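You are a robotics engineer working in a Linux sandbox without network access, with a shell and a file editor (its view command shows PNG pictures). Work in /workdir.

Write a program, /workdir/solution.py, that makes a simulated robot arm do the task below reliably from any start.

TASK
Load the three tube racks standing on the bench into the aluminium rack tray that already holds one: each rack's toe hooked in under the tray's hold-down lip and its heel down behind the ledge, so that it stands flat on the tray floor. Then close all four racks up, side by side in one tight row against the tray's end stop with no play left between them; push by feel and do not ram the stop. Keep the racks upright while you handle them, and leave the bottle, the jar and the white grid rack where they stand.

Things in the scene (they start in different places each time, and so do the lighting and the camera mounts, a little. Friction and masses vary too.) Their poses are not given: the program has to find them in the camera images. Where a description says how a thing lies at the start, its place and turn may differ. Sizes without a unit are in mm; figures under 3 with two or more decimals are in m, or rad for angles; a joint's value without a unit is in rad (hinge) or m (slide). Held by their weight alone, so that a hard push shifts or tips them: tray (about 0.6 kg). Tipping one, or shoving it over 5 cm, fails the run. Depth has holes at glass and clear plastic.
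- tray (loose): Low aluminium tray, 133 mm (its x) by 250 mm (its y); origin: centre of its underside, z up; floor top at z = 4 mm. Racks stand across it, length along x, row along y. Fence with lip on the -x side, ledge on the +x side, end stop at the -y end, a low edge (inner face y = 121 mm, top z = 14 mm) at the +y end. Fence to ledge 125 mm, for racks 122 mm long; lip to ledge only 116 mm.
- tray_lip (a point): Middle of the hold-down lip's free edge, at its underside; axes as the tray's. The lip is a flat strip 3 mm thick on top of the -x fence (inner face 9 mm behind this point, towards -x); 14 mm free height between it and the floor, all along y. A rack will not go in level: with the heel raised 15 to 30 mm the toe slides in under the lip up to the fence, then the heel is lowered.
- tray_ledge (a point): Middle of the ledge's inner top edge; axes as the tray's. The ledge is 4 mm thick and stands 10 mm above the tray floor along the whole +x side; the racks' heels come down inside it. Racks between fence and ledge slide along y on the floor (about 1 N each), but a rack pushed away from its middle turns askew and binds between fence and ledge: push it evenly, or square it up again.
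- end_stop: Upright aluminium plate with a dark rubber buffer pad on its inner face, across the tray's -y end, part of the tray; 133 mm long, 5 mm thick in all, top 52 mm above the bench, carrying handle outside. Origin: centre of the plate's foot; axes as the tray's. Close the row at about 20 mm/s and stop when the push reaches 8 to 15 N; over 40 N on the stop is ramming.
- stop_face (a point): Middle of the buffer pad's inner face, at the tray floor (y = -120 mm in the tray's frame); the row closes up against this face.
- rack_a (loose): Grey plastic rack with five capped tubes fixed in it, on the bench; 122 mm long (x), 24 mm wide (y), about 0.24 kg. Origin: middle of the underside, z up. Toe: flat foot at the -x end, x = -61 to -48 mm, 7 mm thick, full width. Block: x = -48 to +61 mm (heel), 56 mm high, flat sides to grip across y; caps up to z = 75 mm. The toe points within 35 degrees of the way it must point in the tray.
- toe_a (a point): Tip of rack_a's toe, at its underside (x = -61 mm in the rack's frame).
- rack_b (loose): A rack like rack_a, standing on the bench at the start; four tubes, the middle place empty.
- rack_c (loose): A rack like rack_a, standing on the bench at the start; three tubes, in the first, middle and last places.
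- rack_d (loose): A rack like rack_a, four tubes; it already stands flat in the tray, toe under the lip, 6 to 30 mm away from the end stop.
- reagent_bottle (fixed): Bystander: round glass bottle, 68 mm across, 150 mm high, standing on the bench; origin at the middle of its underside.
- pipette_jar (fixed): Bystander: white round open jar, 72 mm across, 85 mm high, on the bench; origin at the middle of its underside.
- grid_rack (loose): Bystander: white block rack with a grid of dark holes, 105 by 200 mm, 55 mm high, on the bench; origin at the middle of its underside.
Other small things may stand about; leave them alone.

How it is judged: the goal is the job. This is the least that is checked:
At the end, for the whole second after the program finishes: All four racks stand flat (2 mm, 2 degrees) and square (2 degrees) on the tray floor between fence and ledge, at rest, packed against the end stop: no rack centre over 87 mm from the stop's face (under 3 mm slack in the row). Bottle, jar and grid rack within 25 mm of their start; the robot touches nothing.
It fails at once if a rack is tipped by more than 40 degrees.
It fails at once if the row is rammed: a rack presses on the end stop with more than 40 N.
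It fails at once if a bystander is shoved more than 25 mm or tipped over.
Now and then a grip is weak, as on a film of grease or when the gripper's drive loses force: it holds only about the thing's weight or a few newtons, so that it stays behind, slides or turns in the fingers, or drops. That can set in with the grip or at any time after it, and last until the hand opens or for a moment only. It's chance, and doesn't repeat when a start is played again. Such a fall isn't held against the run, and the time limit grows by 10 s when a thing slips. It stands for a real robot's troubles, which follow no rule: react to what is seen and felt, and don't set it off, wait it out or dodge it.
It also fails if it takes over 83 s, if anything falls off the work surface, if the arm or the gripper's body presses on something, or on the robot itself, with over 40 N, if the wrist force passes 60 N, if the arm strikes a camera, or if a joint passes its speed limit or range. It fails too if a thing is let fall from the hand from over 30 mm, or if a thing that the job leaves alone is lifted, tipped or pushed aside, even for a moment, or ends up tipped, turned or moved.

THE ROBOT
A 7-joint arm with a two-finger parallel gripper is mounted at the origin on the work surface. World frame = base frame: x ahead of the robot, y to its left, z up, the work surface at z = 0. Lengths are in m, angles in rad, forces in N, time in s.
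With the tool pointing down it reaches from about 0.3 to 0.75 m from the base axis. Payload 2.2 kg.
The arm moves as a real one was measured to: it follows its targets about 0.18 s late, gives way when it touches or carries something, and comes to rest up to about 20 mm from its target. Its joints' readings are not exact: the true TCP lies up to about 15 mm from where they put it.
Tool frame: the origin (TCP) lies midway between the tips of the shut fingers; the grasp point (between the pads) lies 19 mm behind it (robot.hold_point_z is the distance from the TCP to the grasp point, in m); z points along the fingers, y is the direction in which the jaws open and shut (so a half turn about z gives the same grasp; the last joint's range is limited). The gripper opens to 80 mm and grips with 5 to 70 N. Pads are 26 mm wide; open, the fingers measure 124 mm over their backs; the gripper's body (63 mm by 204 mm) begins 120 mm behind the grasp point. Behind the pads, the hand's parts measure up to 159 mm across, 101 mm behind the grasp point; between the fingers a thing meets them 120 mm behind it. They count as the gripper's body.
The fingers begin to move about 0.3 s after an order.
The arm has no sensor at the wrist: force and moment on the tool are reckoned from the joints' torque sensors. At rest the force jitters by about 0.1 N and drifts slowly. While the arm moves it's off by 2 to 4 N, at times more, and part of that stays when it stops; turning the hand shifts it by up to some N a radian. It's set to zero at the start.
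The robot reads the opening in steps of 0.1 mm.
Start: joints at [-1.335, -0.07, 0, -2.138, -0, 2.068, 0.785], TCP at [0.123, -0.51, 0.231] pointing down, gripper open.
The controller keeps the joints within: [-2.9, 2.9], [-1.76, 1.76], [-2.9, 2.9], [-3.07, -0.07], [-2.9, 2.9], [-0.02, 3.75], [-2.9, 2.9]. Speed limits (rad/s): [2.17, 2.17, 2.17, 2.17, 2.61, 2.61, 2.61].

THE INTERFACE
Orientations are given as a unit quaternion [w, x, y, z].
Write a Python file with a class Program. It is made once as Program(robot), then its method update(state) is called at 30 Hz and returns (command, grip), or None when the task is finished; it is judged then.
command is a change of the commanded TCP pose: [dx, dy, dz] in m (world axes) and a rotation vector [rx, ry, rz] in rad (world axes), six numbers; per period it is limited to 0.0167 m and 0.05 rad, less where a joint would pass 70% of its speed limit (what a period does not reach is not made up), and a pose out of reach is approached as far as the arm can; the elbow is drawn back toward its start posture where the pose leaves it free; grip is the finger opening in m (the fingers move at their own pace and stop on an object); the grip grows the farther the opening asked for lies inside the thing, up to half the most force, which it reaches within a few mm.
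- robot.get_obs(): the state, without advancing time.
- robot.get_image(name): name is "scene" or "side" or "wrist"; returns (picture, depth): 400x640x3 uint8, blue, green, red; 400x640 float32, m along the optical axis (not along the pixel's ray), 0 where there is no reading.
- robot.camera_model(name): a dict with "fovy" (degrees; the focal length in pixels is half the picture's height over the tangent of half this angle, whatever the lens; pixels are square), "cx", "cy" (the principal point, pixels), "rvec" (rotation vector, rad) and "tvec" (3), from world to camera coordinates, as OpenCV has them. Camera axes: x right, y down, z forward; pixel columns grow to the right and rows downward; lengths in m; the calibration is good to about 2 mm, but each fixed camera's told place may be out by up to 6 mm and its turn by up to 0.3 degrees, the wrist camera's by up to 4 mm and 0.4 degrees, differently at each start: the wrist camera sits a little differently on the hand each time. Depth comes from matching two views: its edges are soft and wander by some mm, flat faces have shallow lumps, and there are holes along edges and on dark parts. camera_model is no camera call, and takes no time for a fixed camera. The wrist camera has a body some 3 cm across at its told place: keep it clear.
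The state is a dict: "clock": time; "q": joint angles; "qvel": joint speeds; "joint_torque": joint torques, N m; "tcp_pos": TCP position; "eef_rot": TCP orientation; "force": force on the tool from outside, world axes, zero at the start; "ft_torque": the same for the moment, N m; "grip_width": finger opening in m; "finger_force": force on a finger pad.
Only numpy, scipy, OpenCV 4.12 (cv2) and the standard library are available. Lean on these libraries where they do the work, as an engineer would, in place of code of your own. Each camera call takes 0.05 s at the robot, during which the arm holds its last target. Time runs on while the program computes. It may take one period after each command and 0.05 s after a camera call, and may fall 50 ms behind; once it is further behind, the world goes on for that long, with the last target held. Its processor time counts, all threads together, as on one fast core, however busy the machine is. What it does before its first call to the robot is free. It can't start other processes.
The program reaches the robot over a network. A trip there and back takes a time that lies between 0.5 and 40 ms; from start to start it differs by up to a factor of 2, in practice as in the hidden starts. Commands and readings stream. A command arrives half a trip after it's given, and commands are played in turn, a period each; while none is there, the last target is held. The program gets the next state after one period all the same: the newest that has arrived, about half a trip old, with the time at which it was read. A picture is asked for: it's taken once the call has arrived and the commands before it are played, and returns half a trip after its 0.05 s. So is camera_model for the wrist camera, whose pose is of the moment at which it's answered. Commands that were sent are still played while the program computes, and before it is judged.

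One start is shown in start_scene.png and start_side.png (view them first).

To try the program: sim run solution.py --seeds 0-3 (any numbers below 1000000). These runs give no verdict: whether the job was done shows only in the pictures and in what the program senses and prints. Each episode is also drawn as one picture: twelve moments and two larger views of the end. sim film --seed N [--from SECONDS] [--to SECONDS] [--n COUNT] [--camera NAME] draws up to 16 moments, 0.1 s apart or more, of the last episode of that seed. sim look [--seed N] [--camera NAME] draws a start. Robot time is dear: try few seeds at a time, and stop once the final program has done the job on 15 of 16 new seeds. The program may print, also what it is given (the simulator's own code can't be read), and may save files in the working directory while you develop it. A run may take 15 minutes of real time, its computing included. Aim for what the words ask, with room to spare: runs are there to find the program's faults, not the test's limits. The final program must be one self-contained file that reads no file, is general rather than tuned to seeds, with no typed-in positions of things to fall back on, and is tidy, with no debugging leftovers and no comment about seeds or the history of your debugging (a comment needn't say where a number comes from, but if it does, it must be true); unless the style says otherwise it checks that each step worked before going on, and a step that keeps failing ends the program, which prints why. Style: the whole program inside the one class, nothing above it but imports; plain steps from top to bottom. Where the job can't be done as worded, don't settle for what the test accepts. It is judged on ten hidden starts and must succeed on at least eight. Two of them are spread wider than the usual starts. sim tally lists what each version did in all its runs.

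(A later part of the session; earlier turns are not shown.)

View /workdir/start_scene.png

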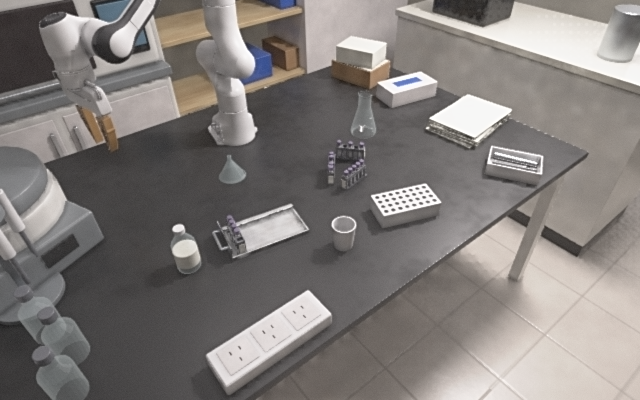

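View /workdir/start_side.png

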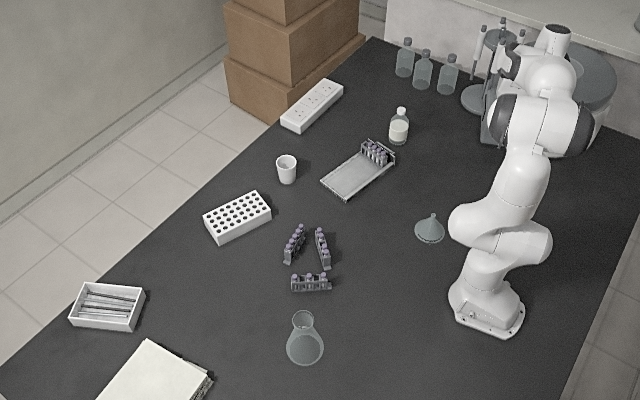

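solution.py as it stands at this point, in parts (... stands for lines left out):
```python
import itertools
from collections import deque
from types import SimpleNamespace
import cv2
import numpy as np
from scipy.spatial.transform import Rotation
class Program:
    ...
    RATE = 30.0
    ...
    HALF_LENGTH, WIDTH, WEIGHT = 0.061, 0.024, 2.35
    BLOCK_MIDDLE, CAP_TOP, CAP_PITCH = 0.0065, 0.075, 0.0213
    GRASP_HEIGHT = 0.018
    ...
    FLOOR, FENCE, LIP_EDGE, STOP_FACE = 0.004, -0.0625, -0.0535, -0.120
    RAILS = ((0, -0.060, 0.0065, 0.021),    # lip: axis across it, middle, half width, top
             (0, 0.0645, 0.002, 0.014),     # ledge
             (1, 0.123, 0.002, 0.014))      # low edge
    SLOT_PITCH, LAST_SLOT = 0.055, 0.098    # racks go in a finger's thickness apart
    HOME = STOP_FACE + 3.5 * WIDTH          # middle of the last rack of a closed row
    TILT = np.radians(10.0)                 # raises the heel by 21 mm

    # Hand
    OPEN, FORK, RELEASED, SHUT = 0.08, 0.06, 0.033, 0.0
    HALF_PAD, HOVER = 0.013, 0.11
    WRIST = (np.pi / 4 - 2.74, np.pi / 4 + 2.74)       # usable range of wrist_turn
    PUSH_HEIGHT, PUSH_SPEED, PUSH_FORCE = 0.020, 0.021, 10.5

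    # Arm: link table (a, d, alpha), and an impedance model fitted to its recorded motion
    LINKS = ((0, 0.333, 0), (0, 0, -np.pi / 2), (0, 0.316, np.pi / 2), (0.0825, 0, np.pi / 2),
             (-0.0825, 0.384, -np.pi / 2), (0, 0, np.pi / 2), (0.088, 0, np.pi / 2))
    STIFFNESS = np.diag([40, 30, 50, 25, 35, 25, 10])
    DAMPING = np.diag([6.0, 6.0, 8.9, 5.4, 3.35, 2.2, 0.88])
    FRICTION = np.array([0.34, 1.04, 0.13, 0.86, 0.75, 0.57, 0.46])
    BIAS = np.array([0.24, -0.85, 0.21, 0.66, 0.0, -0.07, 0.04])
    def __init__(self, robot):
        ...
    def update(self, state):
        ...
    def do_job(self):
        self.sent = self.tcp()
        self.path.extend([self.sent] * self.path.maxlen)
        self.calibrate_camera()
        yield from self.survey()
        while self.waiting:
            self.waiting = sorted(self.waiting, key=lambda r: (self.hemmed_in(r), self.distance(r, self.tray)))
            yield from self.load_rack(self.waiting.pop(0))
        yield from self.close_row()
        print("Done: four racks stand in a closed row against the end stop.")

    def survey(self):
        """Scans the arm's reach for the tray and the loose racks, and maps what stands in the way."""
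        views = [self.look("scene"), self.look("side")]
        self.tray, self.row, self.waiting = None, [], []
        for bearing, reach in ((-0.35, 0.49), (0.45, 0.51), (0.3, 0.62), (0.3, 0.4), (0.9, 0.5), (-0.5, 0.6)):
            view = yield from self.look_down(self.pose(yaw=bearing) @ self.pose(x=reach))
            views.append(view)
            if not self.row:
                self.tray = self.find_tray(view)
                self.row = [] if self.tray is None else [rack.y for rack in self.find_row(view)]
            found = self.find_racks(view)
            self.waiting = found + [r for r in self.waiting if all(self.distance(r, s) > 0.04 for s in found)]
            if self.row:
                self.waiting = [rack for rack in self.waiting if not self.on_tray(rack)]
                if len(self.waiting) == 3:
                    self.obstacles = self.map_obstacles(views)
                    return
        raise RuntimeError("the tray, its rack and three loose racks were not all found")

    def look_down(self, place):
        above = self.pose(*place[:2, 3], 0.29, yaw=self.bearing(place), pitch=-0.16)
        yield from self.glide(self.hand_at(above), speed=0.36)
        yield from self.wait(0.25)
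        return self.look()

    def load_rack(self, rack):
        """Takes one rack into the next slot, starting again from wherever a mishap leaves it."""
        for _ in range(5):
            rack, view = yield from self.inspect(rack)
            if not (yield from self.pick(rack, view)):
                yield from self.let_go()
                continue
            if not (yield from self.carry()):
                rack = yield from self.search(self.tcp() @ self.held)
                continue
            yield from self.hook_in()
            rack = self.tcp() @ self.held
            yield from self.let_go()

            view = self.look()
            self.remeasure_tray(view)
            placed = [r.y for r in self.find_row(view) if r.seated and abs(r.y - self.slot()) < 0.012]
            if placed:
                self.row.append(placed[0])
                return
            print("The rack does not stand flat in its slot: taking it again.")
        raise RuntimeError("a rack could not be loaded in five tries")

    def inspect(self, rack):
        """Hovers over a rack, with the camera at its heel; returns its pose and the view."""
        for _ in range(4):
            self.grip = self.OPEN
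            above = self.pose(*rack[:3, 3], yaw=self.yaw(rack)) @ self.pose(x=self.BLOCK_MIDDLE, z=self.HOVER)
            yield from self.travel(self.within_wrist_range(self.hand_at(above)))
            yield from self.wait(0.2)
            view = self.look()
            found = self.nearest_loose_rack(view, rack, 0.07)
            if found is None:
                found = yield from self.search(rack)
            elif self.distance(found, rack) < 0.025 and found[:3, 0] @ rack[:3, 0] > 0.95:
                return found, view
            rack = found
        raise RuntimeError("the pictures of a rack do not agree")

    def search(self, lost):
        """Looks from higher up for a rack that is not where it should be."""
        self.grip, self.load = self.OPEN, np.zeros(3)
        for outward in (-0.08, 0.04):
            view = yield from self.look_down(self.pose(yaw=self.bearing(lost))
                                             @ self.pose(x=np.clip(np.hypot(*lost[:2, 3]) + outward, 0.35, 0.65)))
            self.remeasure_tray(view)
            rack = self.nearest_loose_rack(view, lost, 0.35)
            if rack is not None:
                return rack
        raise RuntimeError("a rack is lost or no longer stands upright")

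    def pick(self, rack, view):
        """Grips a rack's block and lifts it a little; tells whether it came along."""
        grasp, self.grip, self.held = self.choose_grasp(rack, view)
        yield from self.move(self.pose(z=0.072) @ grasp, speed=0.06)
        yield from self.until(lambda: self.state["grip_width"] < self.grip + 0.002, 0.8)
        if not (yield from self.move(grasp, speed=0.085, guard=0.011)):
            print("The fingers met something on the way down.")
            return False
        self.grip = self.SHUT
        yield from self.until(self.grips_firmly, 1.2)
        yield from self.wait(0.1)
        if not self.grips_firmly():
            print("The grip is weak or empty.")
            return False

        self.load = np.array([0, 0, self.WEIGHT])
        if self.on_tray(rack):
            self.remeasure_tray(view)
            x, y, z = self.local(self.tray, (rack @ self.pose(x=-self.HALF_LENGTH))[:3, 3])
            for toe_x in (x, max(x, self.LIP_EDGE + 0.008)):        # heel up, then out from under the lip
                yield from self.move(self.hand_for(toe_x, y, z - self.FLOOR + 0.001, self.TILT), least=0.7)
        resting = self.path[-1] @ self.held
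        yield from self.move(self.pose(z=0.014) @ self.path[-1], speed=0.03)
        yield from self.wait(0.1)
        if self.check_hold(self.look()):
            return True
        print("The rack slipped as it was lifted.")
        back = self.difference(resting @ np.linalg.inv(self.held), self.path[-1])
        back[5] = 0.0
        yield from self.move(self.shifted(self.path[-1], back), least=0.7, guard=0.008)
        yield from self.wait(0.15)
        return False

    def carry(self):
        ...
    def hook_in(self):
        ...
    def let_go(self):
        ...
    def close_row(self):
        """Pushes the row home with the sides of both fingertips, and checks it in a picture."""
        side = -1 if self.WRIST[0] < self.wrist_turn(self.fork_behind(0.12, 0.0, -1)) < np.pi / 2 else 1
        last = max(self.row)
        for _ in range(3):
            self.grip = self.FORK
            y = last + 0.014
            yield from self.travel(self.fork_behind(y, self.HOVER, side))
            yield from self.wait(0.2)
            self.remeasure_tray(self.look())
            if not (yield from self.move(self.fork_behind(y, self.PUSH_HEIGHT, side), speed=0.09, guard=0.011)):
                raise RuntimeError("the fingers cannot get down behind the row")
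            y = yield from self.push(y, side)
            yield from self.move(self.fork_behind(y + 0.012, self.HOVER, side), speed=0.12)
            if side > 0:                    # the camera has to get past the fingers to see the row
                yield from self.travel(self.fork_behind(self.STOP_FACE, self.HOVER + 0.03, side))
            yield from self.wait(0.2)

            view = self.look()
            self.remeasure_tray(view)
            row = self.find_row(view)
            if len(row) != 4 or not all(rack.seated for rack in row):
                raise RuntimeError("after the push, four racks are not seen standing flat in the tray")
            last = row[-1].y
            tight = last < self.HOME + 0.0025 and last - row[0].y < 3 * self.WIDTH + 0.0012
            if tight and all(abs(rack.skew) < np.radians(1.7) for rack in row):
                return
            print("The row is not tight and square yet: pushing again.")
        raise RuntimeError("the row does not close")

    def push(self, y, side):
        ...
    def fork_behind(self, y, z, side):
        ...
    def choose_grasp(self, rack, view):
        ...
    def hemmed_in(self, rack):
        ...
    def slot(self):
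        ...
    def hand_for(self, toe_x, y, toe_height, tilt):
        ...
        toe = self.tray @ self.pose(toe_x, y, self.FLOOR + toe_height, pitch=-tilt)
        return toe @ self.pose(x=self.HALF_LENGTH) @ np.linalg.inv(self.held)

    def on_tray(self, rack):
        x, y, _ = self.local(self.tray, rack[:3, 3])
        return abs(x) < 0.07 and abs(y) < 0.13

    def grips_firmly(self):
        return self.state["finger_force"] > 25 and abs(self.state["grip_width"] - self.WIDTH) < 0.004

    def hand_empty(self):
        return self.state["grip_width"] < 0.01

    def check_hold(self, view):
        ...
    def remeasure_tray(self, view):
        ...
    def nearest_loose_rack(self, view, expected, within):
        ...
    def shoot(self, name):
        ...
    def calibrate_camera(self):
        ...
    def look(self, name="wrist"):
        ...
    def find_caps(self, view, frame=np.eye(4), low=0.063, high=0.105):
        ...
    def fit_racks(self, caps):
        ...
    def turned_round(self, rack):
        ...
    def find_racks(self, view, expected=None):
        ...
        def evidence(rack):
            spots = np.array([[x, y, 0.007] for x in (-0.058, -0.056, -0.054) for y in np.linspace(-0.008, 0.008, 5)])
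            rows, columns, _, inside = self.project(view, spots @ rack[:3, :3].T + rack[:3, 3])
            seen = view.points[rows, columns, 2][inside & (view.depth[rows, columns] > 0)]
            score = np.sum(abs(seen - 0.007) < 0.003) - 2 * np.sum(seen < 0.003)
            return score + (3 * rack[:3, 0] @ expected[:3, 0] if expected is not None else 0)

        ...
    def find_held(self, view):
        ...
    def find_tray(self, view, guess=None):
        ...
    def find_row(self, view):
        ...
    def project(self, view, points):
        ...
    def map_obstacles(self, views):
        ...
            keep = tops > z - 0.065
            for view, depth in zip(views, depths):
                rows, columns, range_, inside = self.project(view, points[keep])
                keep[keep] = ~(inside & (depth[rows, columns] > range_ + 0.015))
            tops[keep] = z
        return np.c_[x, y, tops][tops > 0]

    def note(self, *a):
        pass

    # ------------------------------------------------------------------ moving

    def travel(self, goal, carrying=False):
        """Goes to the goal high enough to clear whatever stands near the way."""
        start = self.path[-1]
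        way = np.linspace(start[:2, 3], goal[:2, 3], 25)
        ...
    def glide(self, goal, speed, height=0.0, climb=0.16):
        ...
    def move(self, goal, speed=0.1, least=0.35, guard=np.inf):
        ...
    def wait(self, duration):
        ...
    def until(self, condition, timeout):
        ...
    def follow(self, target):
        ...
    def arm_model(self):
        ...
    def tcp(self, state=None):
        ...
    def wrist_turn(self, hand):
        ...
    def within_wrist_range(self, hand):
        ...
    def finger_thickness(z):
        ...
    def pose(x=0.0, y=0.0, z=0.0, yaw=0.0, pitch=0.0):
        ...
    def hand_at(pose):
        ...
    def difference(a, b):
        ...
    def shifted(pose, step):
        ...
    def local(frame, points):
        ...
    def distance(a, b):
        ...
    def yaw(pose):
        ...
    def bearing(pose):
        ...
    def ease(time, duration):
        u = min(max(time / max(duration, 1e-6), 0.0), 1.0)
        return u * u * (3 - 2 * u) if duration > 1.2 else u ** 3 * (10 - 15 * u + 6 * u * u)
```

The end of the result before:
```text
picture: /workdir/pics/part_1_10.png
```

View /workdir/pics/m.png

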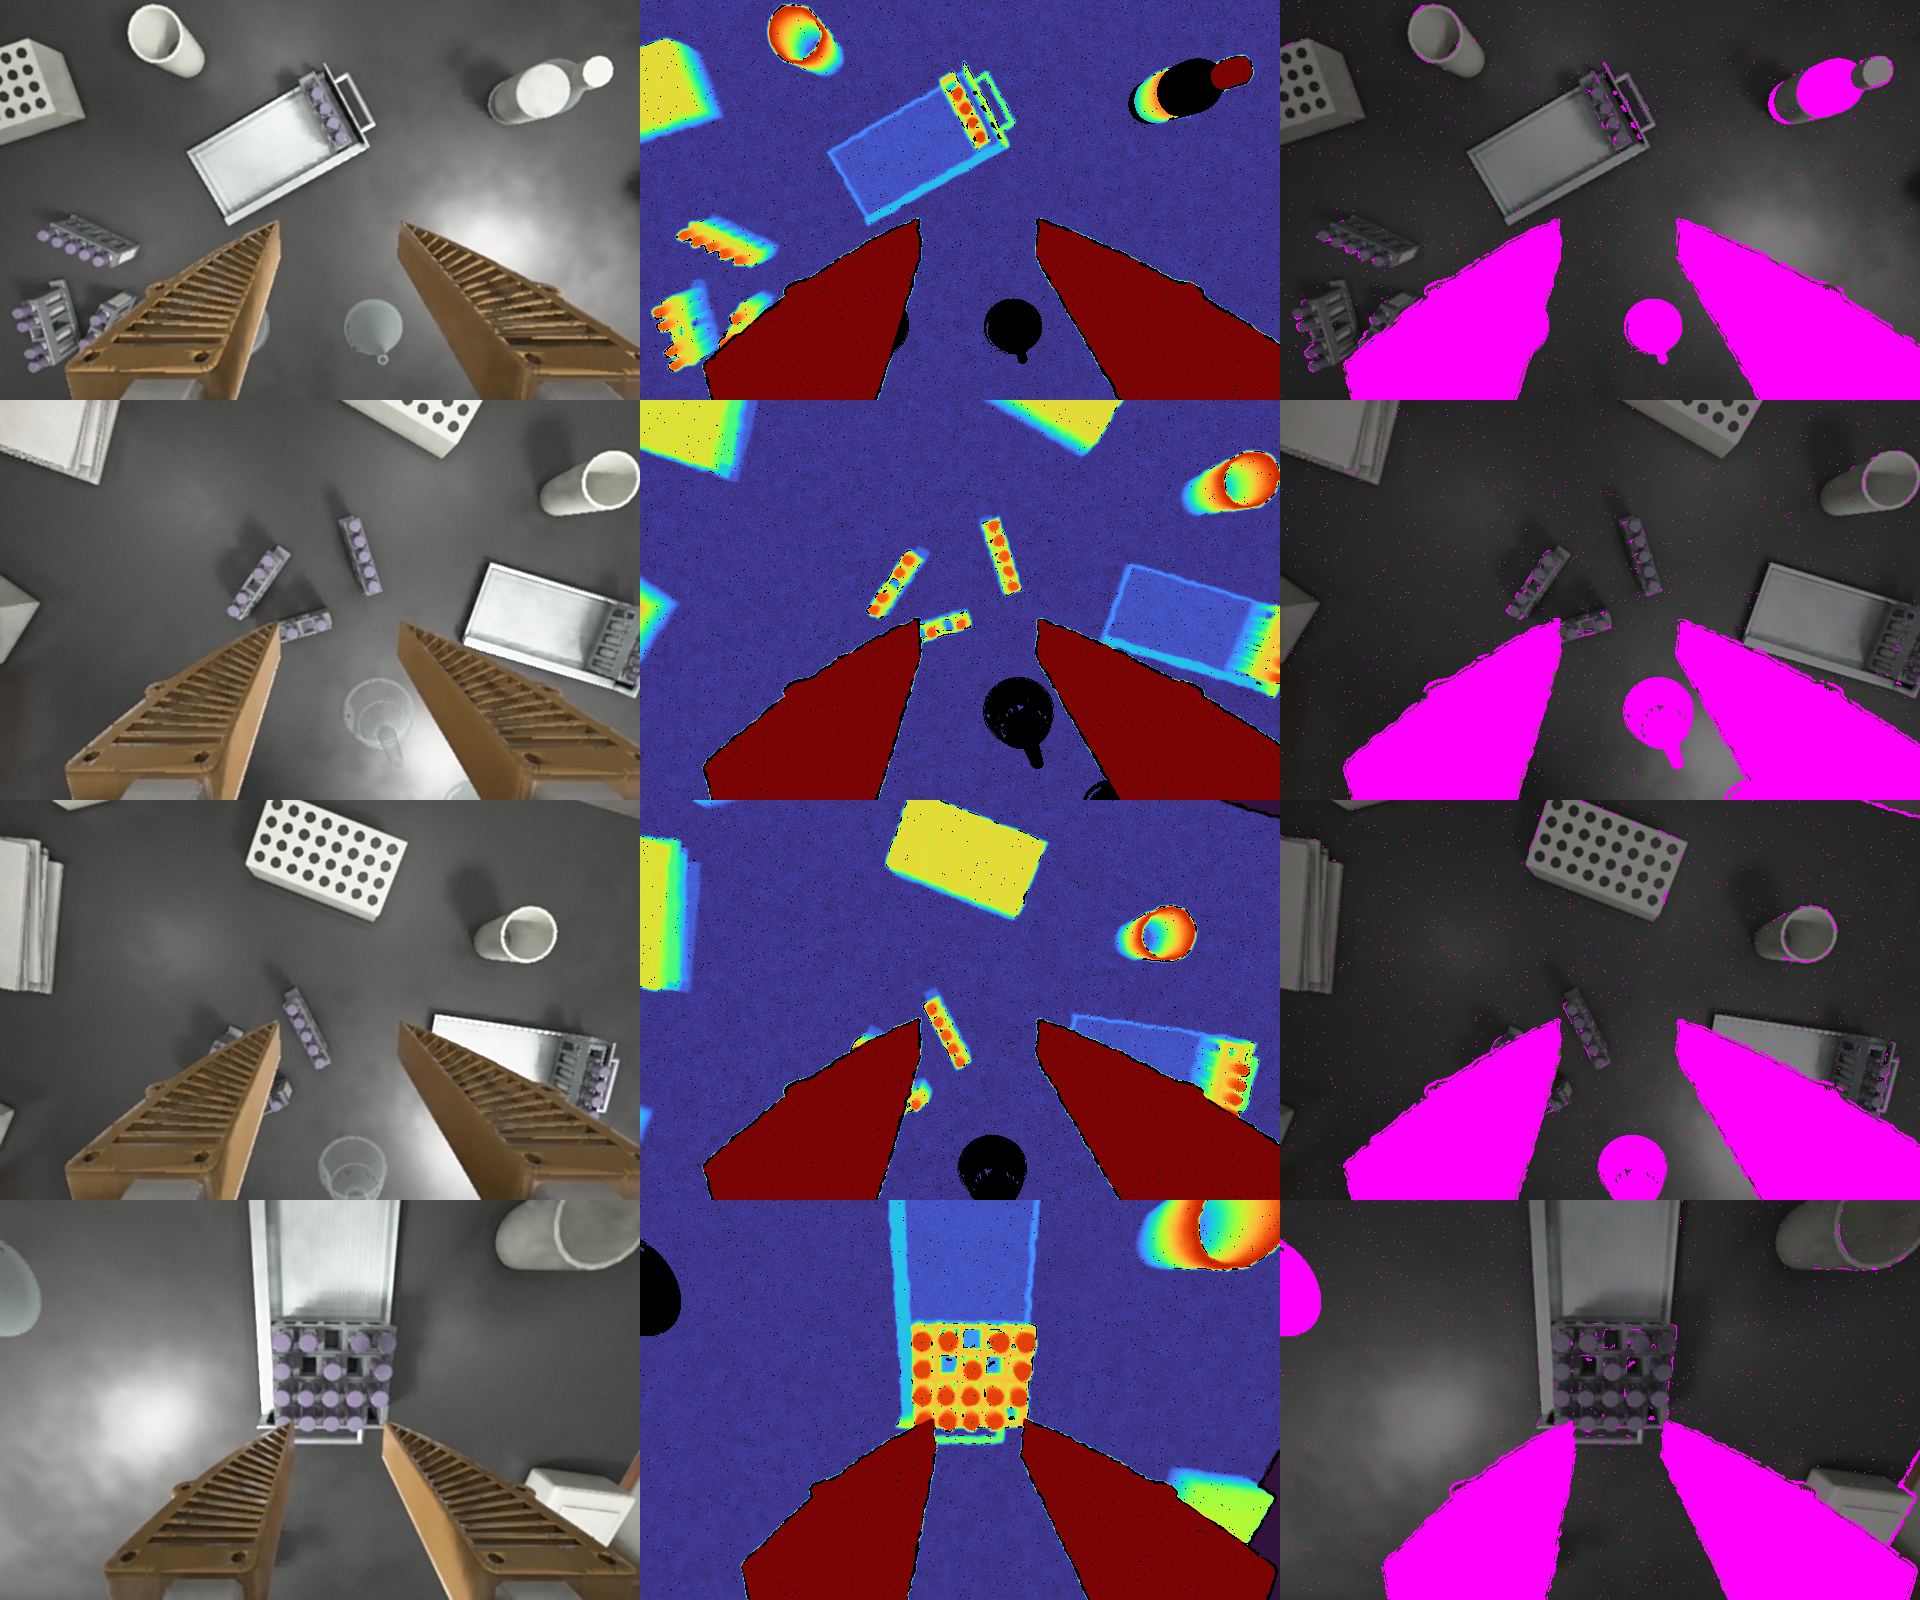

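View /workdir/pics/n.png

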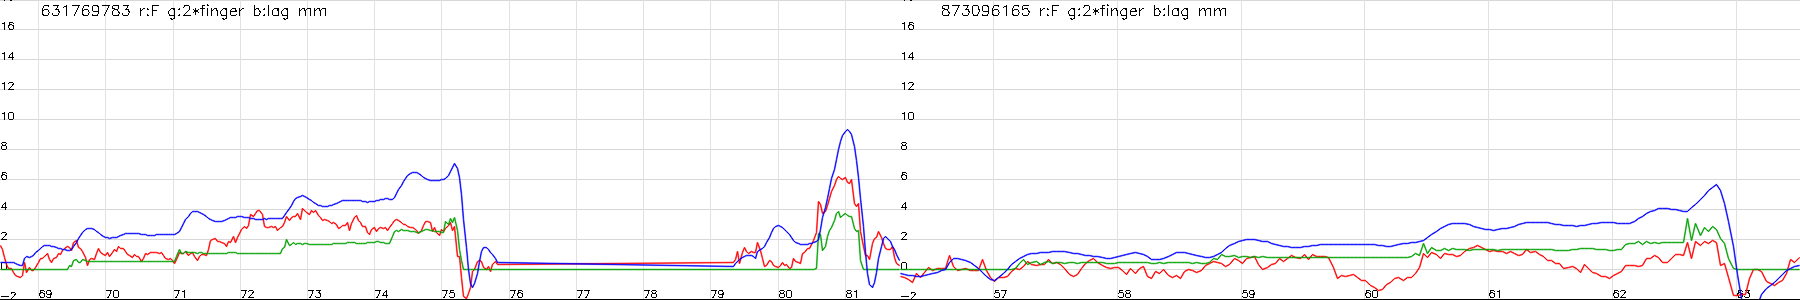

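```bash
cd /workdir; python3 - <<'E'
import re
s=open('solution.py').read()
def rep(a,b):
    global s
    assert s.count(a)==1,(s.count(a),a); s=s.replace(a,b)
s=re.sub(r'        self\.note\(.*\n','',s); rep('''    def note(self, *a):
        pass

''','')
rep('''            if side > 0:                    # the camera has to get past the fingers to see the row
                yield from self.travel(self.fork_behind(self.STOP_FACE, self.HOVER + 0.03, side))
''','''            if side > 0:                    # the fingers hide the row: look from over the end stop
                yield from self.travel(self.hand_at(self.tray @ self.pose(y=-0.11, z=0.2, yaw=np.pi / 2, pitch=-0.2)))
''')
rep("((-0.35, 0.49), (0.45, 0.51), (0.3, 0.62), (0.3, 0.4), (0.9, 0.5), (-0.5, 0.6))","self.SCAN")
rep("    # Arm: link","    # Bearings and reaches from which the arm's work area is scanned, until everything is found\n    SCAN = ((-0.35, 0.46), (0.42, 0.45), (0.3, 0.58), (0.5, 0.36), (0.9, 0.5), (-0.2, 0.36), (-0.5, 0.58))\n\n    # Arm: link")
rep("        self.tray, self.row, self.waiting = None, [], []\n","")
rep("self.look_down(self.pose(yaw=bearing) @ self.pose(x=reach))","self.look_down(bearing, reach)")
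rep('''    def look_down(self, place):
        above = self.pose(*place[:2, 3], 0.29, yaw=self.bearing(place), pitch=-0.16)
''','''    def look_down(self, bearing, reach):
        """A view from high up; it takes in the bench from `reach` to about 0.3 m farther out."""
        above = self.pose(yaw=bearing) @ self.pose(x=reach, z=0.32, pitch=-0.2)
''')
rep('''        for outward in (-0.08, 0.04):
            view = yield from self.look_down(self.pose(yaw=self.bearing(lost))
                                             @ self.pose(x=np.clip(np.hypot(*lost[:2, 3]) + outward, 0.35, 0.65)))
''','''        for short in (0.12, 0.0, 0.24):
            view = yield from self.look_down(self.bearing(lost), np.clip(np.hypot(*lost[:2, 3]) - short, 0.35, 0.62))
''')
rep("self.distance(r, s) > 0.04 for","self.distance(r, s) > 0.045 for")
rep('''                if len(self.waiting) == 3:
                    self.obstacles''','''                if len(self.waiting) >= 3 and len(views) >= 4:
                    self.waiting = self.waiting[:3]
                    self.obstacles''')
rep('''            rack, view = yield from self.inspect(rack)
''','''            rack, view = yield from self.inspect(rack)
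            if self.on_tray(rack) and self.joins_row(view):
                return
''')
rep('''
            view = self.look()
            self.remeasure_tray(view)
            placed = [r.y for r in self.find_row(view) if r.seated and abs(r.y - self.slot()) < 0.012]
            if placed:
                self.row.append(placed[0])
                return
''','''            if self.joins_row(self.look()):
                return
''')
rep('''        if self.on_tray(rack):
            self.remeasure_tray(view)
''','''        if self.on_tray(rack):
''')
rep('''    def grips_firmly''','''    def joins_row(self, view):
        """Whether one more rack stands flat in the tray, leaving room for the rest; if so, notes it."""
        self.remeasure_tray(view)
        farthest = self.slot() + 0.008 if self.waiting else np.inf
        new = [rack.y for rack in self.find_row(view) if rack.seated and max(self.row) + 0.018 < rack.y < farthest]
        self.row += new[:1]
        return bool(new)

    def grips_firmly''')
rep('''            rows, columns, _, inside = self.project(view, spots @ rack[:3, :3].T + rack[:3, 3])
            seen = view.points[rows, columns, 2][inside & (view.depth[rows, columns] > 0)]
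            score = np.sum(abs(seen - 0.007) < 0.003) - 2 * np.sum(seen < 0.003)
''','''            spots = spots @ rack[:3, :3].T + rack[:3, 3]
            rows, columns, _, inside = self.project(view, spots)
            above = (view.points[rows, columns, 2] - spots[:, 2])[inside & (view.depth[rows, columns] > 0)]
            score = np.sum(abs(above) < 0.003) - 2 * np.sum(above < -0.004)     # toe seen, or seen through
''')
rep('''            if tight and all(abs(rack.skew) < np.radians(1.7) for rack in row):
                return
''','''            skew = np.degrees(max(abs(rack.skew) for rack in row))
            if tight and skew < 1.7:
                print(f"Done: the last rack's middle is seen {1000 * (last - self.STOP_FACE):.1f} mm from the stop, "
                      f"and no rack more than {skew:.1f} degrees askew.")
                return
''')
rep('''        print("Done: four racks stand in a closed row against the end stop.")\n''','')
rep('''        u = min(max(time''','''        """The share of a move that is done: gentle ends for short moves, a lower top speed for long ones."""
        u = min(max(time''')
open('solution.py','w').write(s)
E
cat solution.py; awk 'length>120' solution.py
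```

```text
import itertools
from collections import deque
from types import SimpleNamespace

import cv2
import numpy as np
from scipy.spatial.transform import Rotation


class Program:
    """Loads three tube racks into the rack tray and closes the row up against the end stop.

    The job is a generator that yields one command per period. Poses are 4x4 matrices in the
    frame of the arm's own readings; every thing is measured again from close by before it is
    touched, so that the errors of those readings cancel. Units: m, rad, N, s.
    """

    RATE = 30.0

    # Rack, in its own frame
    HALF_LENGTH, WIDTH, WEIGHT = 0.061, 0.024, 2.35
    BLOCK_MIDDLE, CAP_TOP, CAP_PITCH = 0.0065, 0.075, 0.0213
    GRASP_HEIGHT = 0.018

    # Tray, in its own frame
    FLOOR, FENCE, LIP_EDGE, STOP_FACE = 0.004, -0.0625, -0.0535, -0.120
    RAILS = ((0, -0.060, 0.0065, 0.021),    # lip: axis across it, middle, half width, top
             (0, 0.0645, 0.002, 0.014),     # ledge
             (1, 0.123, 0.002, 0.014))      # low edge
    SLOT_PITCH, LAST_SLOT = 0.055, 0.098    # racks go in a finger's thickness apart
    HOME = STOP_FACE + 3.5 * WIDTH          # middle of the last rack of a closed row
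    TILT = np.radians(10.0)                 # raises the heel by 21 mm

    # Hand
    OPEN, FORK, RELEASED, SHUT = 0.08, 0.06, 0.033, 0.0
    HALF_PAD, HOVER = 0.013, 0.11
    WRIST = (np.pi / 4 - 2.74, np.pi / 4 + 2.74)       # usable range of wrist_turn
    PUSH_HEIGHT, PUSH_SPEED, PUSH_FORCE = 0.020, 0.021, 10.5

    # Bearings and reaches from which the arm's work area is scanned, until everything is found
    SCAN = ((-0.35, 0.46), (0.42, 0.45), (0.3, 0.58), (0.5, 0.36), (0.9, 0.5), (-0.2, 0.36), (-0.5, 0.58))

    # Arm: link table (a, d, alpha), and an impedance model fitted to its recorded motion
    LINKS = ((0, 0.333, 0), (0, 0, -np.pi / 2), (0, 0.316, np.pi / 2), (0.0825, 0, np.pi / 2),
             (-0.0825, 0.384, -np.pi / 2), (0, 0, np.pi / 2), (0.088, 0, np.pi / 2))
    STIFFNESS = np.diag([40, 30, 50, 25, 35, 25, 10])
    DAMPING = np.diag([6.0, 6.0, 8.9, 5.4, 3.35, 2.2, 0.88])
    FRICTION = np.array([0.34, 1.04, 0.13, 0.86, 0.75, 0.57, 0.46])
    BIAS = np.array([0.24, -0.85, 0.21, 0.66, 0.0, -0.07, 0.04])

    def __init__(self, robot):
        self.robot = robot
        self.job = self.do_job()
        self.state = None
        self.grip = self.OPEN

        self.lens = self.mount = None       # wrist camera: its model, and its pose on the tool
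        self.tray = None
        self.row = []                       # y of each rack that stands in the tray
        self.waiting = []                   # poses of the racks still to be fetched
        self.obstacles = None               # x, y and height of what stands on the bench
        self.held = None                    # pose of the gripped rack in the tool's frame

        self.path = deque(maxlen=4)         # the latest targets; the arm should be at the oldest
        self.sent = None                    # the commanded pose
        self.error = np.zeros(6)
        self.trim = np.zeros(6)             # integral of the error, frozen while touching
        self.touching = False
        self.slide = np.zeros(7)            # the way each joint is to move, -1 to 1
        self.load = np.zeros(3)             # force that the arm has to put out at the TCP

    def update(self, state):
        self.state = state
        try:
            return next(self.job), self.grip
        except StopIteration:
            return None
        except RuntimeError as why:
            print(f"Stopped: {why}")
            return None

    # ------------------------------------------------------------------ the job

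    def do_job(self):
        self.sent = self.tcp()
        self.path.extend([self.sent] * self.path.maxlen)
        self.calibrate_camera()
        yield from self.survey()
        while self.waiting:
            self.waiting = sorted(self.waiting, key=lambda r: (self.hemmed_in(r), self.distance(r, self.tray)))
            yield from self.load_rack(self.waiting.pop(0))
        yield from self.close_row()

    def survey(self):
        """Scans the arm's reach for the tray and the loose racks, and maps what stands in the way."""
        views = [self.look("scene"), self.look("side")]
        for bearing, reach in self.SCAN:
            view = yield from self.look_down(bearing, reach)
            views.append(view)
            if not self.row:
                self.tray = self.find_tray(view)
                self.row = [] if self.tray is None else [rack.y for rack in self.find_row(view)]
            found = self.find_racks(view)
            self.waiting = found + [r for r in self.waiting if all(self.distance(r, s) > 0.045 for s in found)]
            if self.row:
                self.waiting = [rack for rack in self.waiting if not self.on_tray(rack)]
                if len(self.waiting) >= 3 and len(views) >= 4:
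                    self.waiting = self.waiting[:3]
                    self.obstacles = self.map_obstacles(views)
                    return
        raise RuntimeError("the tray, its rack and three loose racks were not all found")

    def look_down(self, bearing, reach):
        """A view from high up; it takes in the bench from `reach` to about 0.3 m farther out."""
        above = self.pose(yaw=bearing) @ self.pose(x=reach, z=0.32, pitch=-0.2)
        yield from self.glide(self.hand_at(above), speed=0.36)
        yield from self.wait(0.25)
        return self.look()

    def load_rack(self, rack):
        """Takes one rack into the next slot, starting again from wherever a mishap leaves it."""
        for _ in range(5):
            rack, view = yield from self.inspect(rack)
            if self.on_tray(rack) and self.joins_row(view):
                return
            if not (yield from self.pick(rack, view)):
                yield from self.let_go()
                continue
            if not (yield from self.carry()):
                rack = yield from self.search(self.tcp() @ self.held)
                continue
            yield from self.hook_in()
            rack = self.tcp() @ self.held
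            yield from self.let_go()
            if self.joins_row(self.look()):
                return
            print("The rack does not stand flat in its slot: taking it again.")
        raise RuntimeError("a rack could not be loaded in five tries")

    def inspect(self, rack):
        """Hovers over a rack, with the camera at its heel; returns its pose and the view."""
        for _ in range(4):
            self.grip = self.OPEN
            above = self.pose(*rack[:3, 3], yaw=self.yaw(rack)) @ self.pose(x=self.BLOCK_MIDDLE, z=self.HOVER)
            yield from self.travel(self.within_wrist_range(self.hand_at(above)))
            yield from self.wait(0.2)
            view = self.look()
            found = self.nearest_loose_rack(view, rack, 0.07)
            if found is None:
                found = yield from self.search(rack)
            elif self.distance(found, rack) < 0.025 and found[:3, 0] @ rack[:3, 0] > 0.95:
                return found, view
            rack = found
        raise RuntimeError("the pictures of a rack do not agree")

    def search(self, lost):
        """Looks from higher up for a rack that is not where it should be."""
        self.grip, self.load = self.OPEN, np.zeros(3)
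        for short in (0.12, 0.0, 0.24):
            view = yield from self.look_down(self.bearing(lost), np.clip(np.hypot(*lost[:2, 3]) - short, 0.35, 0.62))
            self.remeasure_tray(view)
            rack = self.nearest_loose_rack(view, lost, 0.35)
            if rack is not None:
                return rack
        raise RuntimeError("a rack is lost or no longer stands upright")

    def pick(self, rack, view):
        """Grips a rack's block and lifts it a little; tells whether it came along."""
        grasp, self.grip, self.held = self.choose_grasp(rack, view)
        yield from self.move(self.pose(z=0.072) @ grasp, speed=0.06)
        yield from self.until(lambda: self.state["grip_width"] < self.grip + 0.002, 0.8)
        if not (yield from self.move(grasp, speed=0.085, guard=0.011)):
            print("The fingers met something on the way down.")
            return False
        self.grip = self.SHUT
        yield from self.until(self.grips_firmly, 1.2)
        yield from self.wait(0.1)
        if not self.grips_firmly():
            print("The grip is weak or empty.")
            return False

        self.load = np.array([0, 0, self.WEIGHT])
        if self.on_tray(rack):
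            x, y, z = self.local(self.tray, (rack @ self.pose(x=-self.HALF_LENGTH))[:3, 3])
            for toe_x in (x, max(x, self.LIP_EDGE + 0.008)):        # heel up, then out from under the lip
                yield from self.move(self.hand_for(toe_x, y, z - self.FLOOR + 0.001, self.TILT), least=0.7)
        resting = self.path[-1] @ self.held
        yield from self.move(self.pose(z=0.014) @ self.path[-1], speed=0.03)
        yield from self.wait(0.1)
        if self.check_hold(self.look()):
            return True
        print("The rack slipped as it was lifted.")
        back = self.difference(resting @ np.linalg.inv(self.held), self.path[-1])
        back[5] = 0.0
        yield from self.move(self.shifted(self.path[-1], back), least=0.7, guard=0.008)
        yield from self.wait(0.15)
        return False

    def carry(self):
        """Brings the held rack over its slot, heel up; tells whether it is still in the hand."""
        goal = self.hand_for(self.LIP_EDGE + 0.010, self.slot(), 0.03, self.TILT)
        for command in self.travel(goal, carrying=True):
            yield command
            if self.hand_empty():
                break
        yield from self.wait(0.25)
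        if self.hand_empty():
            print("The rack was dropped.")
            self.grip, self.load = self.RELEASED, np.zeros(3)
            yield from self.move(self.pose(z=0.06) @ self.path[-1], least=0.7)
            return False
        return True

    def hook_in(self):
        """Toe down in front of the lip, in under it up to the fence, then heel down behind the ledge.
        The last two targets lie a few mm inside floor and fence, so the soft arm presses on them lightly."""
        for toe_x, toe_height, tilt, duration in ((self.LIP_EDGE + 0.007, 0.002, self.TILT, 0.7),
                                                  (self.FENCE - 0.003, -0.001, self.TILT, 0.8),
                                                  (self.FENCE - 0.003, -0.002, 0.0, 1.0)):
            view = self.look()
            self.remeasure_tray(view)
            if not self.check_hold(view):
                print("The rack has moved in the fingers.")
            self.touching = toe_height < 0
            arrived = yield from self.move(self.hand_for(toe_x, self.slot(), toe_height, tilt),
                                           least=duration, guard=0.014)
            if not arrived:
                print("The rack met something on its way in.")
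                return
            yield from self.wait(0.2)

    def let_go(self):
        """Eases off, opens the fingers a little and draws them up and off the rack."""
        self.touching, self.load = True, np.zeros(3)
        self.path.extend([self.tcp()] * self.path.maxlen)
        self.grip = max(self.grip, self.RELEASED, self.state["grip_width"] + 0.002)
        yield from self.until(lambda: self.state["grip_width"] > self.RELEASED - 0.002, 1.2)
        self.touching = False
        yield from self.move(self.pose(z=max(self.HOVER + 0.006 - self.path[-1][2, 3], 0.02)) @ self.path[-1], speed=0.11)
        yield from self.wait(0.1)

    def close_row(self):
        """Pushes the row home with the sides of both fingertips, and checks it in a picture."""
        side = -1 if self.WRIST[0] < self.wrist_turn(self.fork_behind(0.12, 0.0, -1)) < np.pi / 2 else 1
        last = max(self.row)
        for _ in range(3):
            self.grip = self.FORK
            y = last + 0.014
            yield from self.travel(self.fork_behind(y, self.HOVER, side))
            yield from self.wait(0.2)
            self.remeasure_tray(self.look())
            if not (yield from self.move(self.fork_behind(y, self.PUSH_HEIGHT, side), speed=0.09, guard=0.011)):
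                raise RuntimeError("the fingers cannot get down behind the row")
            y = yield from self.push(y, side)
            yield from self.move(self.fork_behind(y + 0.012, self.HOVER, side), speed=0.12)
            if side > 0:                    # the fingers hide the row: look from over the end stop
                yield from self.travel(self.hand_at(self.tray @ self.pose(y=-0.11, z=0.2, yaw=np.pi / 2, pitch=-0.2)))
            yield from self.wait(0.2)

            view = self.look()
            self.remeasure_tray(view)
            row = self.find_row(view)
            if len(row) != 4 or not all(rack.seated for rack in row):
                raise RuntimeError("after the push, four racks are not seen standing flat in the tray")
            last = row[-1].y
            tight = last < self.HOME + 0.0025 and last - row[0].y < 3 * self.WIDTH + 0.0012
            skew = np.degrees(max(abs(rack.skew) for rack in row))
            if tight and skew < 1.7:
                print(f"Done: the last rack's middle is seen {1000 * (last - self.STOP_FACE):.1f} mm from the stop, "
                      f"and no rack more than {skew:.1f} degrees askew.")
                return
            print("The row is not tight and square yet: pushing again.")
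        raise RuntimeError("the row does not close")

    def push(self, y, side):
        """Pushes until the stop is felt, then backs off; returns how far the last rack got.
        A loose tray gives way before the full force is reached. The stop then shows as a last
        rise in the pads' force, where the row is due to be closed."""
        self.touching = True
        forces, pads, sliding = [], [], np.inf
        while y > self.HOME - 0.04:
            y -= self.PUSH_SPEED / self.RATE
            yield self.follow(self.fork_behind(y, self.PUSH_HEIGHT, side))
            forces.append(self.state["force"] @ self.tray[:3, 1])
            pads.append(self.state["finger_force"])
            reached = self.local(self.tray, self.state["tcp_pos"])[1] - self.WIDTH / 2 - self.HALF_PAD
            beyond, pad = self.HOME - reached, np.mean(pads[-3:])
            if beyond < -0.004:
                sliding = pad
            full_force = np.mean(forces[-3:]) - np.mean(forces[:15]) > self.PUSH_FORCE
            if full_force or (beyond > 0.001 and pad > 1.15 * sliding) or beyond > 0.005:
                break
        yield from self.move(self.fork_behind(reached + 0.012, self.PUSH_HEIGHT, side), speed=0.05)
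        self.touching = False
        return reached

    # ------------------------------------------------------------------ plans and checks

    def fork_behind(self, y, z, side):
        """The tool's pose with the sides of its fingertips at a rack standing at y, leaning back
< truncated lines 301-477 >
...054) for y in np.linspace(-0.008, 0.008, 5)])
            spots = spots @ rack[:3, :3].T + rack[:3, 3]
            rows, columns, _, inside = self.project(view, spots)
            above = (view.points[rows, columns, 2] - spots[:, 2])[inside & (view.depth[rows, columns] > 0)]
            score = np.sum(abs(above) < 0.003) - 2 * np.sum(above < -0.004)     # toe seen, or seen through
            return score + (3 * rack[:3, 0] @ expected[:3, 0] if expected is not None else 0)

        caps = self.find_caps(view)
        racks = self.fit_racks(caps)
        return [view.bench @ max((rack, self.turned_round(rack)), key=evidence) for rack in racks]

    def find_held(self, view):
        """Pose of the rack between the fingers in the tool's frame, or None if there is none."""
        frame = np.linalg.inv(view.bench) @ view.hand @ self.held
        caps = self.find_caps(view, frame, 0.02, 0.12)
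        racks = self.fit_racks(caps[(abs(caps[:, 1]) < 0.008) & (abs(caps[:, 0]) < 0.09)])
        if not racks:
            return None
        rack = max(racks, key=lambda pose: pose[2, 3])       # the ribs between the tubes lie lower
        rack = rack if rack[0, 0] > 0 else self.turned_round(rack)
        rack = self.hand_at(np.eye(4)) @ self.held @ rack
        yaw = self.yaw(rack) if abs(self.yaw(rack)) > 0.04 else 0.0        # below this, trust the pads
        return self.hand_at(np.eye(4)) @ self.pose(rack[0, 3], 0.0, rack[2, 3], yaw, -np.arcsin(rack[2, 0]))

    def find_tray(self, view, guess=None):
        """Pose of the tray: a height template is matched, then its three rails are fitted."""
        cell, half = 0.005, 32
        points = view.points[::2, ::2][view.depth[::2, ::2] > 0]
        points = points[points[:, 2] < 0.025]
        bands = np.digitize(points[:, 2], (0.002, 0.009, 0.0175))       # bench, floor, ledge, lip
        if guess is None:
            floor = np.histogram2d(*points[bands == 1, :2].T, bins=[np.arange(-1, 1, cell)] * 2)[0]
            best = np.unravel_index(cv2.blur(np.minimum(floor, 1), (25, 25)).argmax(), floor.shape)
            middle, yaws = -1 + np.array(best) * cell, np.radians(np.arange(0, 360, 6))
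        else:
            middle, yaws = guess[:2, 3], self.yaw(guess) + np.radians([-4, 0, 4])
        corner = middle - 47 * cell
        index = np.rint((points[:, :2] - corner) / cell).astype(int)
        inside = np.all((index >= 0) & (index < 96), axis=1)
        seen = np.zeros((96, 96, 4), np.float32)
        np.add.at(seen, (*index[inside].T, bands[inside]), 1)
        seen /= np.maximum(seen.sum(axis=2, keepdims=True), 1)
        grid = np.mgrid[-half:half + 1, -half:half + 1] * cell
        matches = []
        for yaw in yaws:
            x, y = np.cos(yaw) * grid[0] + np.sin(yaw) * grid[1], np.cos(yaw) * grid[1] - np.sin(yaw) * grid[0]
            plate, rim = (abs(x) < 0.067) & (abs(y) < 0.125), (abs(x) < 0.082) & (abs(y) < 0.14)
            template = np.dstack([0.5 * rim - 1.5 * plate, 1.5 * plate - rim,
                                  3.0 * (plate & ((x > 0.06) | (y > 0.119))), 3.0 * (plate & (x < -0.053))])
            scores = cv2.matchTemplate(seen, np.float32(template), cv2.TM_CCORR)
            best = np.unravel_index(scores.argmax(), scores.shape)
            matches.append((scores[best], self.pose(*corner + (np.array(best) + half) * cell, yaw=yaw)))
        score, tray = max(matches, key=lambda match: match[0])

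        points = view.points[(view.depth > 0) & (abs(view.points[..., 2] - 0.018) < 0.007)]
        for slack in (0.008, 0.005, 0.003, 0.002, 0.002):
            p = self.local(tray, points)
            terms, offsets = [np.eye(3) * [1, 1, 0.1]], [np.zeros(3)]
            for axis, middle, half_width, top in self.RAILS:
                span = (p[:, 1] > -0.06) & (p[:, 1] < 0.112) if axis == 0 else abs(p[:, 0]) < 0.048
                rail = p[span & (abs(p[:, axis] - middle) < half_width + slack) & (abs(p[:, 2] - top) < 0.0025)]
                weight = 0.002 / half_width
                lever = -rail[:, 1] if axis == 0 else rail[:, 0]
                terms.append(weight * (np.eye(3)[axis] + np.outer(lever, [0, 0, 1])))
                offsets.append(weight * (rail[:, axis] - middle))
            x, y, yaw = np.linalg.lstsq(np.vstack(terms), np.concatenate(offsets), rcond=None)[0]
            tray = tray @ self.pose(x, y, yaw=yaw)
        ledge_seen = len(offsets[2]) > 30
        return view.bench @ tray if ledge_seen and score > (600 if guess is None else 180) else None

    def find_row(self, view):
        """The racks over the tray: each one's y and skew, and whether it stands flat between the rails."""
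        caps = self.find_caps(view, np.linalg.inv(view.bench) @ self.tray)
        caps = caps[(abs(caps[:, 0]) < 0.075) & (abs(caps[:, 1]) < 0.125) & (caps[:, 2] > 0.065)]
        caps = caps[np.argsort(caps[:, 1])]
        row = []
        for rack in np.split(caps, np.flatnonzero(np.diff(caps[:, 1]) > 0.011) + 1):
            if len(rack) >= 2 and np.ptp(rack[:, 0]) > 0.015:
                skew, y = np.polyfit(rack[:, 0], rack[:, 1], 1)
                places = (rack[:, 0] - self.BLOCK_MIDDLE) / self.CAP_PITCH
                shift = np.mean(places - np.rint(places)) * self.CAP_PITCH
                rise = np.max(abs(rack[:, 2] - self.FLOOR - self.CAP_TOP))
                row.append(SimpleNamespace(y=y, skew=skew, seated=abs(shift) < 0.004 and rise < 0.004))
        return row

    def project(self, view, points):
        """Rows, columns and depths of points of a view's bench frame, and which lie in the picture."""
        u, v, depth = view.matrix @ self.local(view.camera, points).T
        columns, rows = np.rint(np.array([u, v]) / np.maximum(depth, 1e-3)).astype(int)
        height, width = view.depth.shape
        inside = (depth > 0.01) & (rows >= 0) & (rows < height) & (columns >= 0) & (columns < width)
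        return rows * inside, columns * inside, depth, inside

    def map_obstacles(self, views):
        """Tops of the columns of space that no camera sees through; glass gives no depth, so it counts."""
        x, y = np.mgrid[0.15:0.85:0.01, -0.55:0.6:0.01].reshape(2, -1)
        depths = [cv2.medianBlur(view.depth, 3) for view in views]
        tops = np.zeros(len(x))
        for z in np.arange(0.03, 0.3, 0.01):
            points = np.c_[x, y, np.full(len(x), z)]
            keep = tops > z - 0.065
            for view, depth in zip(views, depths):
                rows, columns, range_, inside = self.project(view, points[keep])
                keep[keep] = ~(inside & (depth[rows, columns] > range_ + 0.015))
            tops[keep] = z
        return np.c_[x, y, tops][tops > 0]

    # ------------------------------------------------------------------ moving

    def travel(self, goal, carrying=False):
        """Goes to the goal high enough to clear whatever stands near the way."""
        start = self.path[-1]
        way = np.linspace(start[:2, 3], goal[:2, 3], 25)
        near = np.linalg.norm(self.obstacles[:, None, :2] - way, axis=2).min(axis=1) < 0.09
        top = self.tray[2, 3] + np.max(self.obstacles[near, 2], initial=self.CAP_TOP)
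        if carrying:
            yield from self.glide(goal, speed=0.25, height=top + 0.055, climb=0.11)
        else:
            yield from self.glide(goal, speed=0.33, height=top + 0.028)

    def glide(self, goal, speed, height=0.0, climb=0.16):
        """Goes up to a height, across, and down to the goal, with rounded corners."""
        start = self.path[-1]
        height = max(height, start[2, 3], goal[2, 3])
        up, down = height - start[2, 3], height - goal[2, 3]
        step = self.difference(goal, start)
        turn = self.wrist_turn(goal) - self.wrist_turn(start) + self.bearing(goal) - self.bearing(start)
        tilt = self.difference(self.pose(yaw=-turn) @ goal, start)[3:]
        rise, fall = (np.sqrt(d / climb) for d in (up, down))
        cross = max(np.linalg.norm(step[:2]) / speed + 0.35, abs(turn) / 0.9 + 0.2, np.linalg.norm(tilt) / 0.4)
        cross_start = 0.65 * rise
        fall_start = cross_start + cross - (0.25 * fall if goal[2, 3] < 0.1 else min(cross, max(0.25, down / 0.3)))
        for t in np.arange(1, max(fall_start + fall, cross_start + cross) * self.RATE + 1) / self.RATE:
            share = self.ease(t - cross_start, cross)
            lift = up * self.ease(t, rise) - down * self.ease(t - fall_start, fall)
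            pose = self.shifted(start, np.r_[step[:2] * share, lift, tilt * share])
            yield self.follow(self.shifted(pose, np.array([0, 0, 0, 0, 0, turn * share])))

    def move(self, goal, speed=0.1, least=0.35, guard=np.inf):
        """Goes straight to the goal at a mean speed. Tells whether it arrived: it gives up once
        the tool is held back by more than `guard`, which takes about 0.5 N per mm."""
        start = self.path[-1]
        step = self.difference(goal, start)
        duration = max(least, np.linalg.norm(step[:3]) / speed, np.linalg.norm(step[3:]) / 0.6)
        for t in np.arange(1, duration * self.RATE + 1) / self.RATE:
            yield self.follow(self.shifted(start, step * self.ease(t, duration)))
            if np.linalg.norm(self.error[:3]) > guard:
                return False
        return True

    def wait(self, duration):
        yield from self.until(lambda: False, duration)

    def until(self, condition, timeout):
        for _ in range(round(timeout * self.RATE)):
            if condition():
                return
            yield self.follow(self.path[-1])

    def follow(self, target):
        """One period's command. The arm is soft and its joints stick, so the commanded pose leads
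        the target by the stretch that overcomes friction, damping, inertia and the load."""
        self.path.append(target)
        jacobian, stiffness, damping, inertia = self.arm_model()
        inverse = np.linalg.pinv(jacobian)
        velocity = self.difference(target, self.path[-2]) * self.RATE
        acceleration = (velocity - self.difference(self.path[-2], self.path[-3]) * self.RATE) * self.RATE
        self.error = error = self.difference(self.path[0], self.tcp())
        wanted = np.clip(inverse @ (velocity + 4 * error) / 0.01, -1, 1)
        self.slide += np.clip(wanted - self.slide, -0.7, 0.7)
        torque = (0.85 * self.FRICTION * self.slide + self.BIAS + jacobian[:3].T @ self.load
                  + damping @ inverse @ velocity + inertia @ inverse @ np.clip(acceleration, -2, 2))
        if not self.touching:
            bound = np.repeat([0.003, 0.01], 3)
            self.trim = np.clip(self.trim + 1.2 * np.clip(error, -bound, bound) / self.RATE, -5 * bound, 5 * bound)
        lead = jacobian @ np.linalg.solve(stiffness, torque) + 0.4 * error + self.trim
        command = self.difference(self.shifted(target, lead), self.sent)
        command /= max(1, np.linalg.norm(command[:3]) / 0.0165, np.linalg.norm(command[3:]) / 0.049,
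                       np.max(abs(inverse @ command)) / 0.047)
        self.sent = self.shifted(self.sent, command)
        return command

    def arm_model(self):
        """The TCP's Jacobian, and the arm's stiffness, damping and inertia in joint space."""
        frame, frames = np.eye(4), []
        for (a, d, alpha), angle in zip(self.LINKS, self.state["q"]):
            c, s, ca, sa = np.cos(angle), np.sin(angle), np.cos(alpha), np.sin(alpha)
            frame = frame @ [[c, -s, 0, a], [s * ca, c * ca, -sa, -sa * d], [s * sa, c * sa, ca, ca * d], [0, 0, 0, 1]]
            frames.append(frame)
        axes, origins = np.array(frames)[:, :3, 2], np.array(frames)[:, :3, 3]
        elbow, wrist, flange, tip = (np.cross(axes, point - origins) * (np.arange(7) < joints)[:, None]
                                     for point, joints in ((origins[3], 3), (origins[4], 4),
                                                           (origins[6] + 0.107 * axes[6], 7),
                                                           (self.state["tcp_pos"], 7)))
        linear, angular = flange @ flange.T, axes @ axes.T
        return (np.vstack([tip.T, axes.T]), self.STIFFNESS + 308 * linear + 12.5 * angular,
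                self.DAMPING + 24.4 * linear + 1.7 * angular,
                5.7 * elbow @ elbow.T + 2.6 * wrist @ wrist.T + 1.5 * linear + 0.05 * np.eye(7))

    # ------------------------------------------------------------------ geometry

    def tcp(self, state=None):
        state = state or self.state
        pose = self.pose(*state["tcp_pos"])
        pose[:3, :3] = Rotation.from_quat(state["eef_rot"], scalar_first=True).as_matrix()
        return pose

    def wrist_turn(self, hand):
        """The hand's yaw from straight outward, within the turn centred on the last joint's zero."""
        return (self.yaw(hand) - self.bearing(hand) + 0.75 * np.pi) % (2 * np.pi) - 0.75 * np.pi

    def within_wrist_range(self, hand):
        turn = self.wrist_turn(hand)
        return self.shifted(hand, np.array([0, 0, 0, 0, 0, np.clip(turn, *self.WRIST) - turn]))

    @staticmethod
    def finger_thickness(z):
        """Of the wedge-shaped fingers, at a z of the tool's frame."""
        return 0.004 - 0.35 * z

    @staticmethod
    def pose(x=0.0, y=0.0, z=0.0, yaw=0.0, pitch=0.0):
        c, s, cp, sp = np.cos(yaw), np.sin(yaw), np.cos(pitch), np.sin(pitch)
        return np.array([[c * cp, -s, c * sp, x], [s * cp, c, s * sp, y], [-sp, 0, cp, z], [0, 0, 0, 1]])

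    @staticmethod
    def hand_at(pose):
        """The tool pointing down the z axis of a pose, with the camera on its +x side."""
        return pose @ np.diag([1.0, -1.0, -1.0, 1.0])

    @staticmethod
    def difference(a, b):
        return np.r_[a[:3, 3] - b[:3, 3], Rotation.from_matrix(a[:3, :3] @ b[:3, :3].T).as_rotvec()]

    @staticmethod
    def shifted(pose, step):
        result = pose.copy()
        result[:3, 3] += step[:3]
        result[:3, :3] = Rotation.from_rotvec(step[3:]).as_matrix() @ pose[:3, :3]
        return result

    @staticmethod
    def local(frame, points):
        return (points - frame[:3, 3]) @ frame[:3, :3]

    @staticmethod
    def distance(a, b):
        return np.linalg.norm(a[:2, 3] - b[:2, 3])

    @staticmethod
    def yaw(pose):
        return np.arctan2(pose[1, 0], pose[0, 0])

    @staticmethod
    def bearing(pose):
        return np.arctan2(pose[1, 3], pose[0, 3])

    @staticmethod
    def ease(time, duration):
        """The share of a move that is done: gentle ends for short moves, a lower top speed for long ones."""
        u = min(max(time / max(duration, 1e-6), 0.0), 1.0)
        return u * u * (3 - 2 * u) if duration > 1.2 else u ** 3 * (10 - 15 * u + 6 * u * u)
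        yield from self.move(self.pose(z=max(self.HOVER + 0.006 - self.path[-1][2, 3], 0.02)) @ self.path[-1], speed=0.11)
            solid &= ~((abs(x) < 0.018) & (z < 0.006) & (outward > -0.002) & (outward < self.finger_thickness(z) + 0.003))
```

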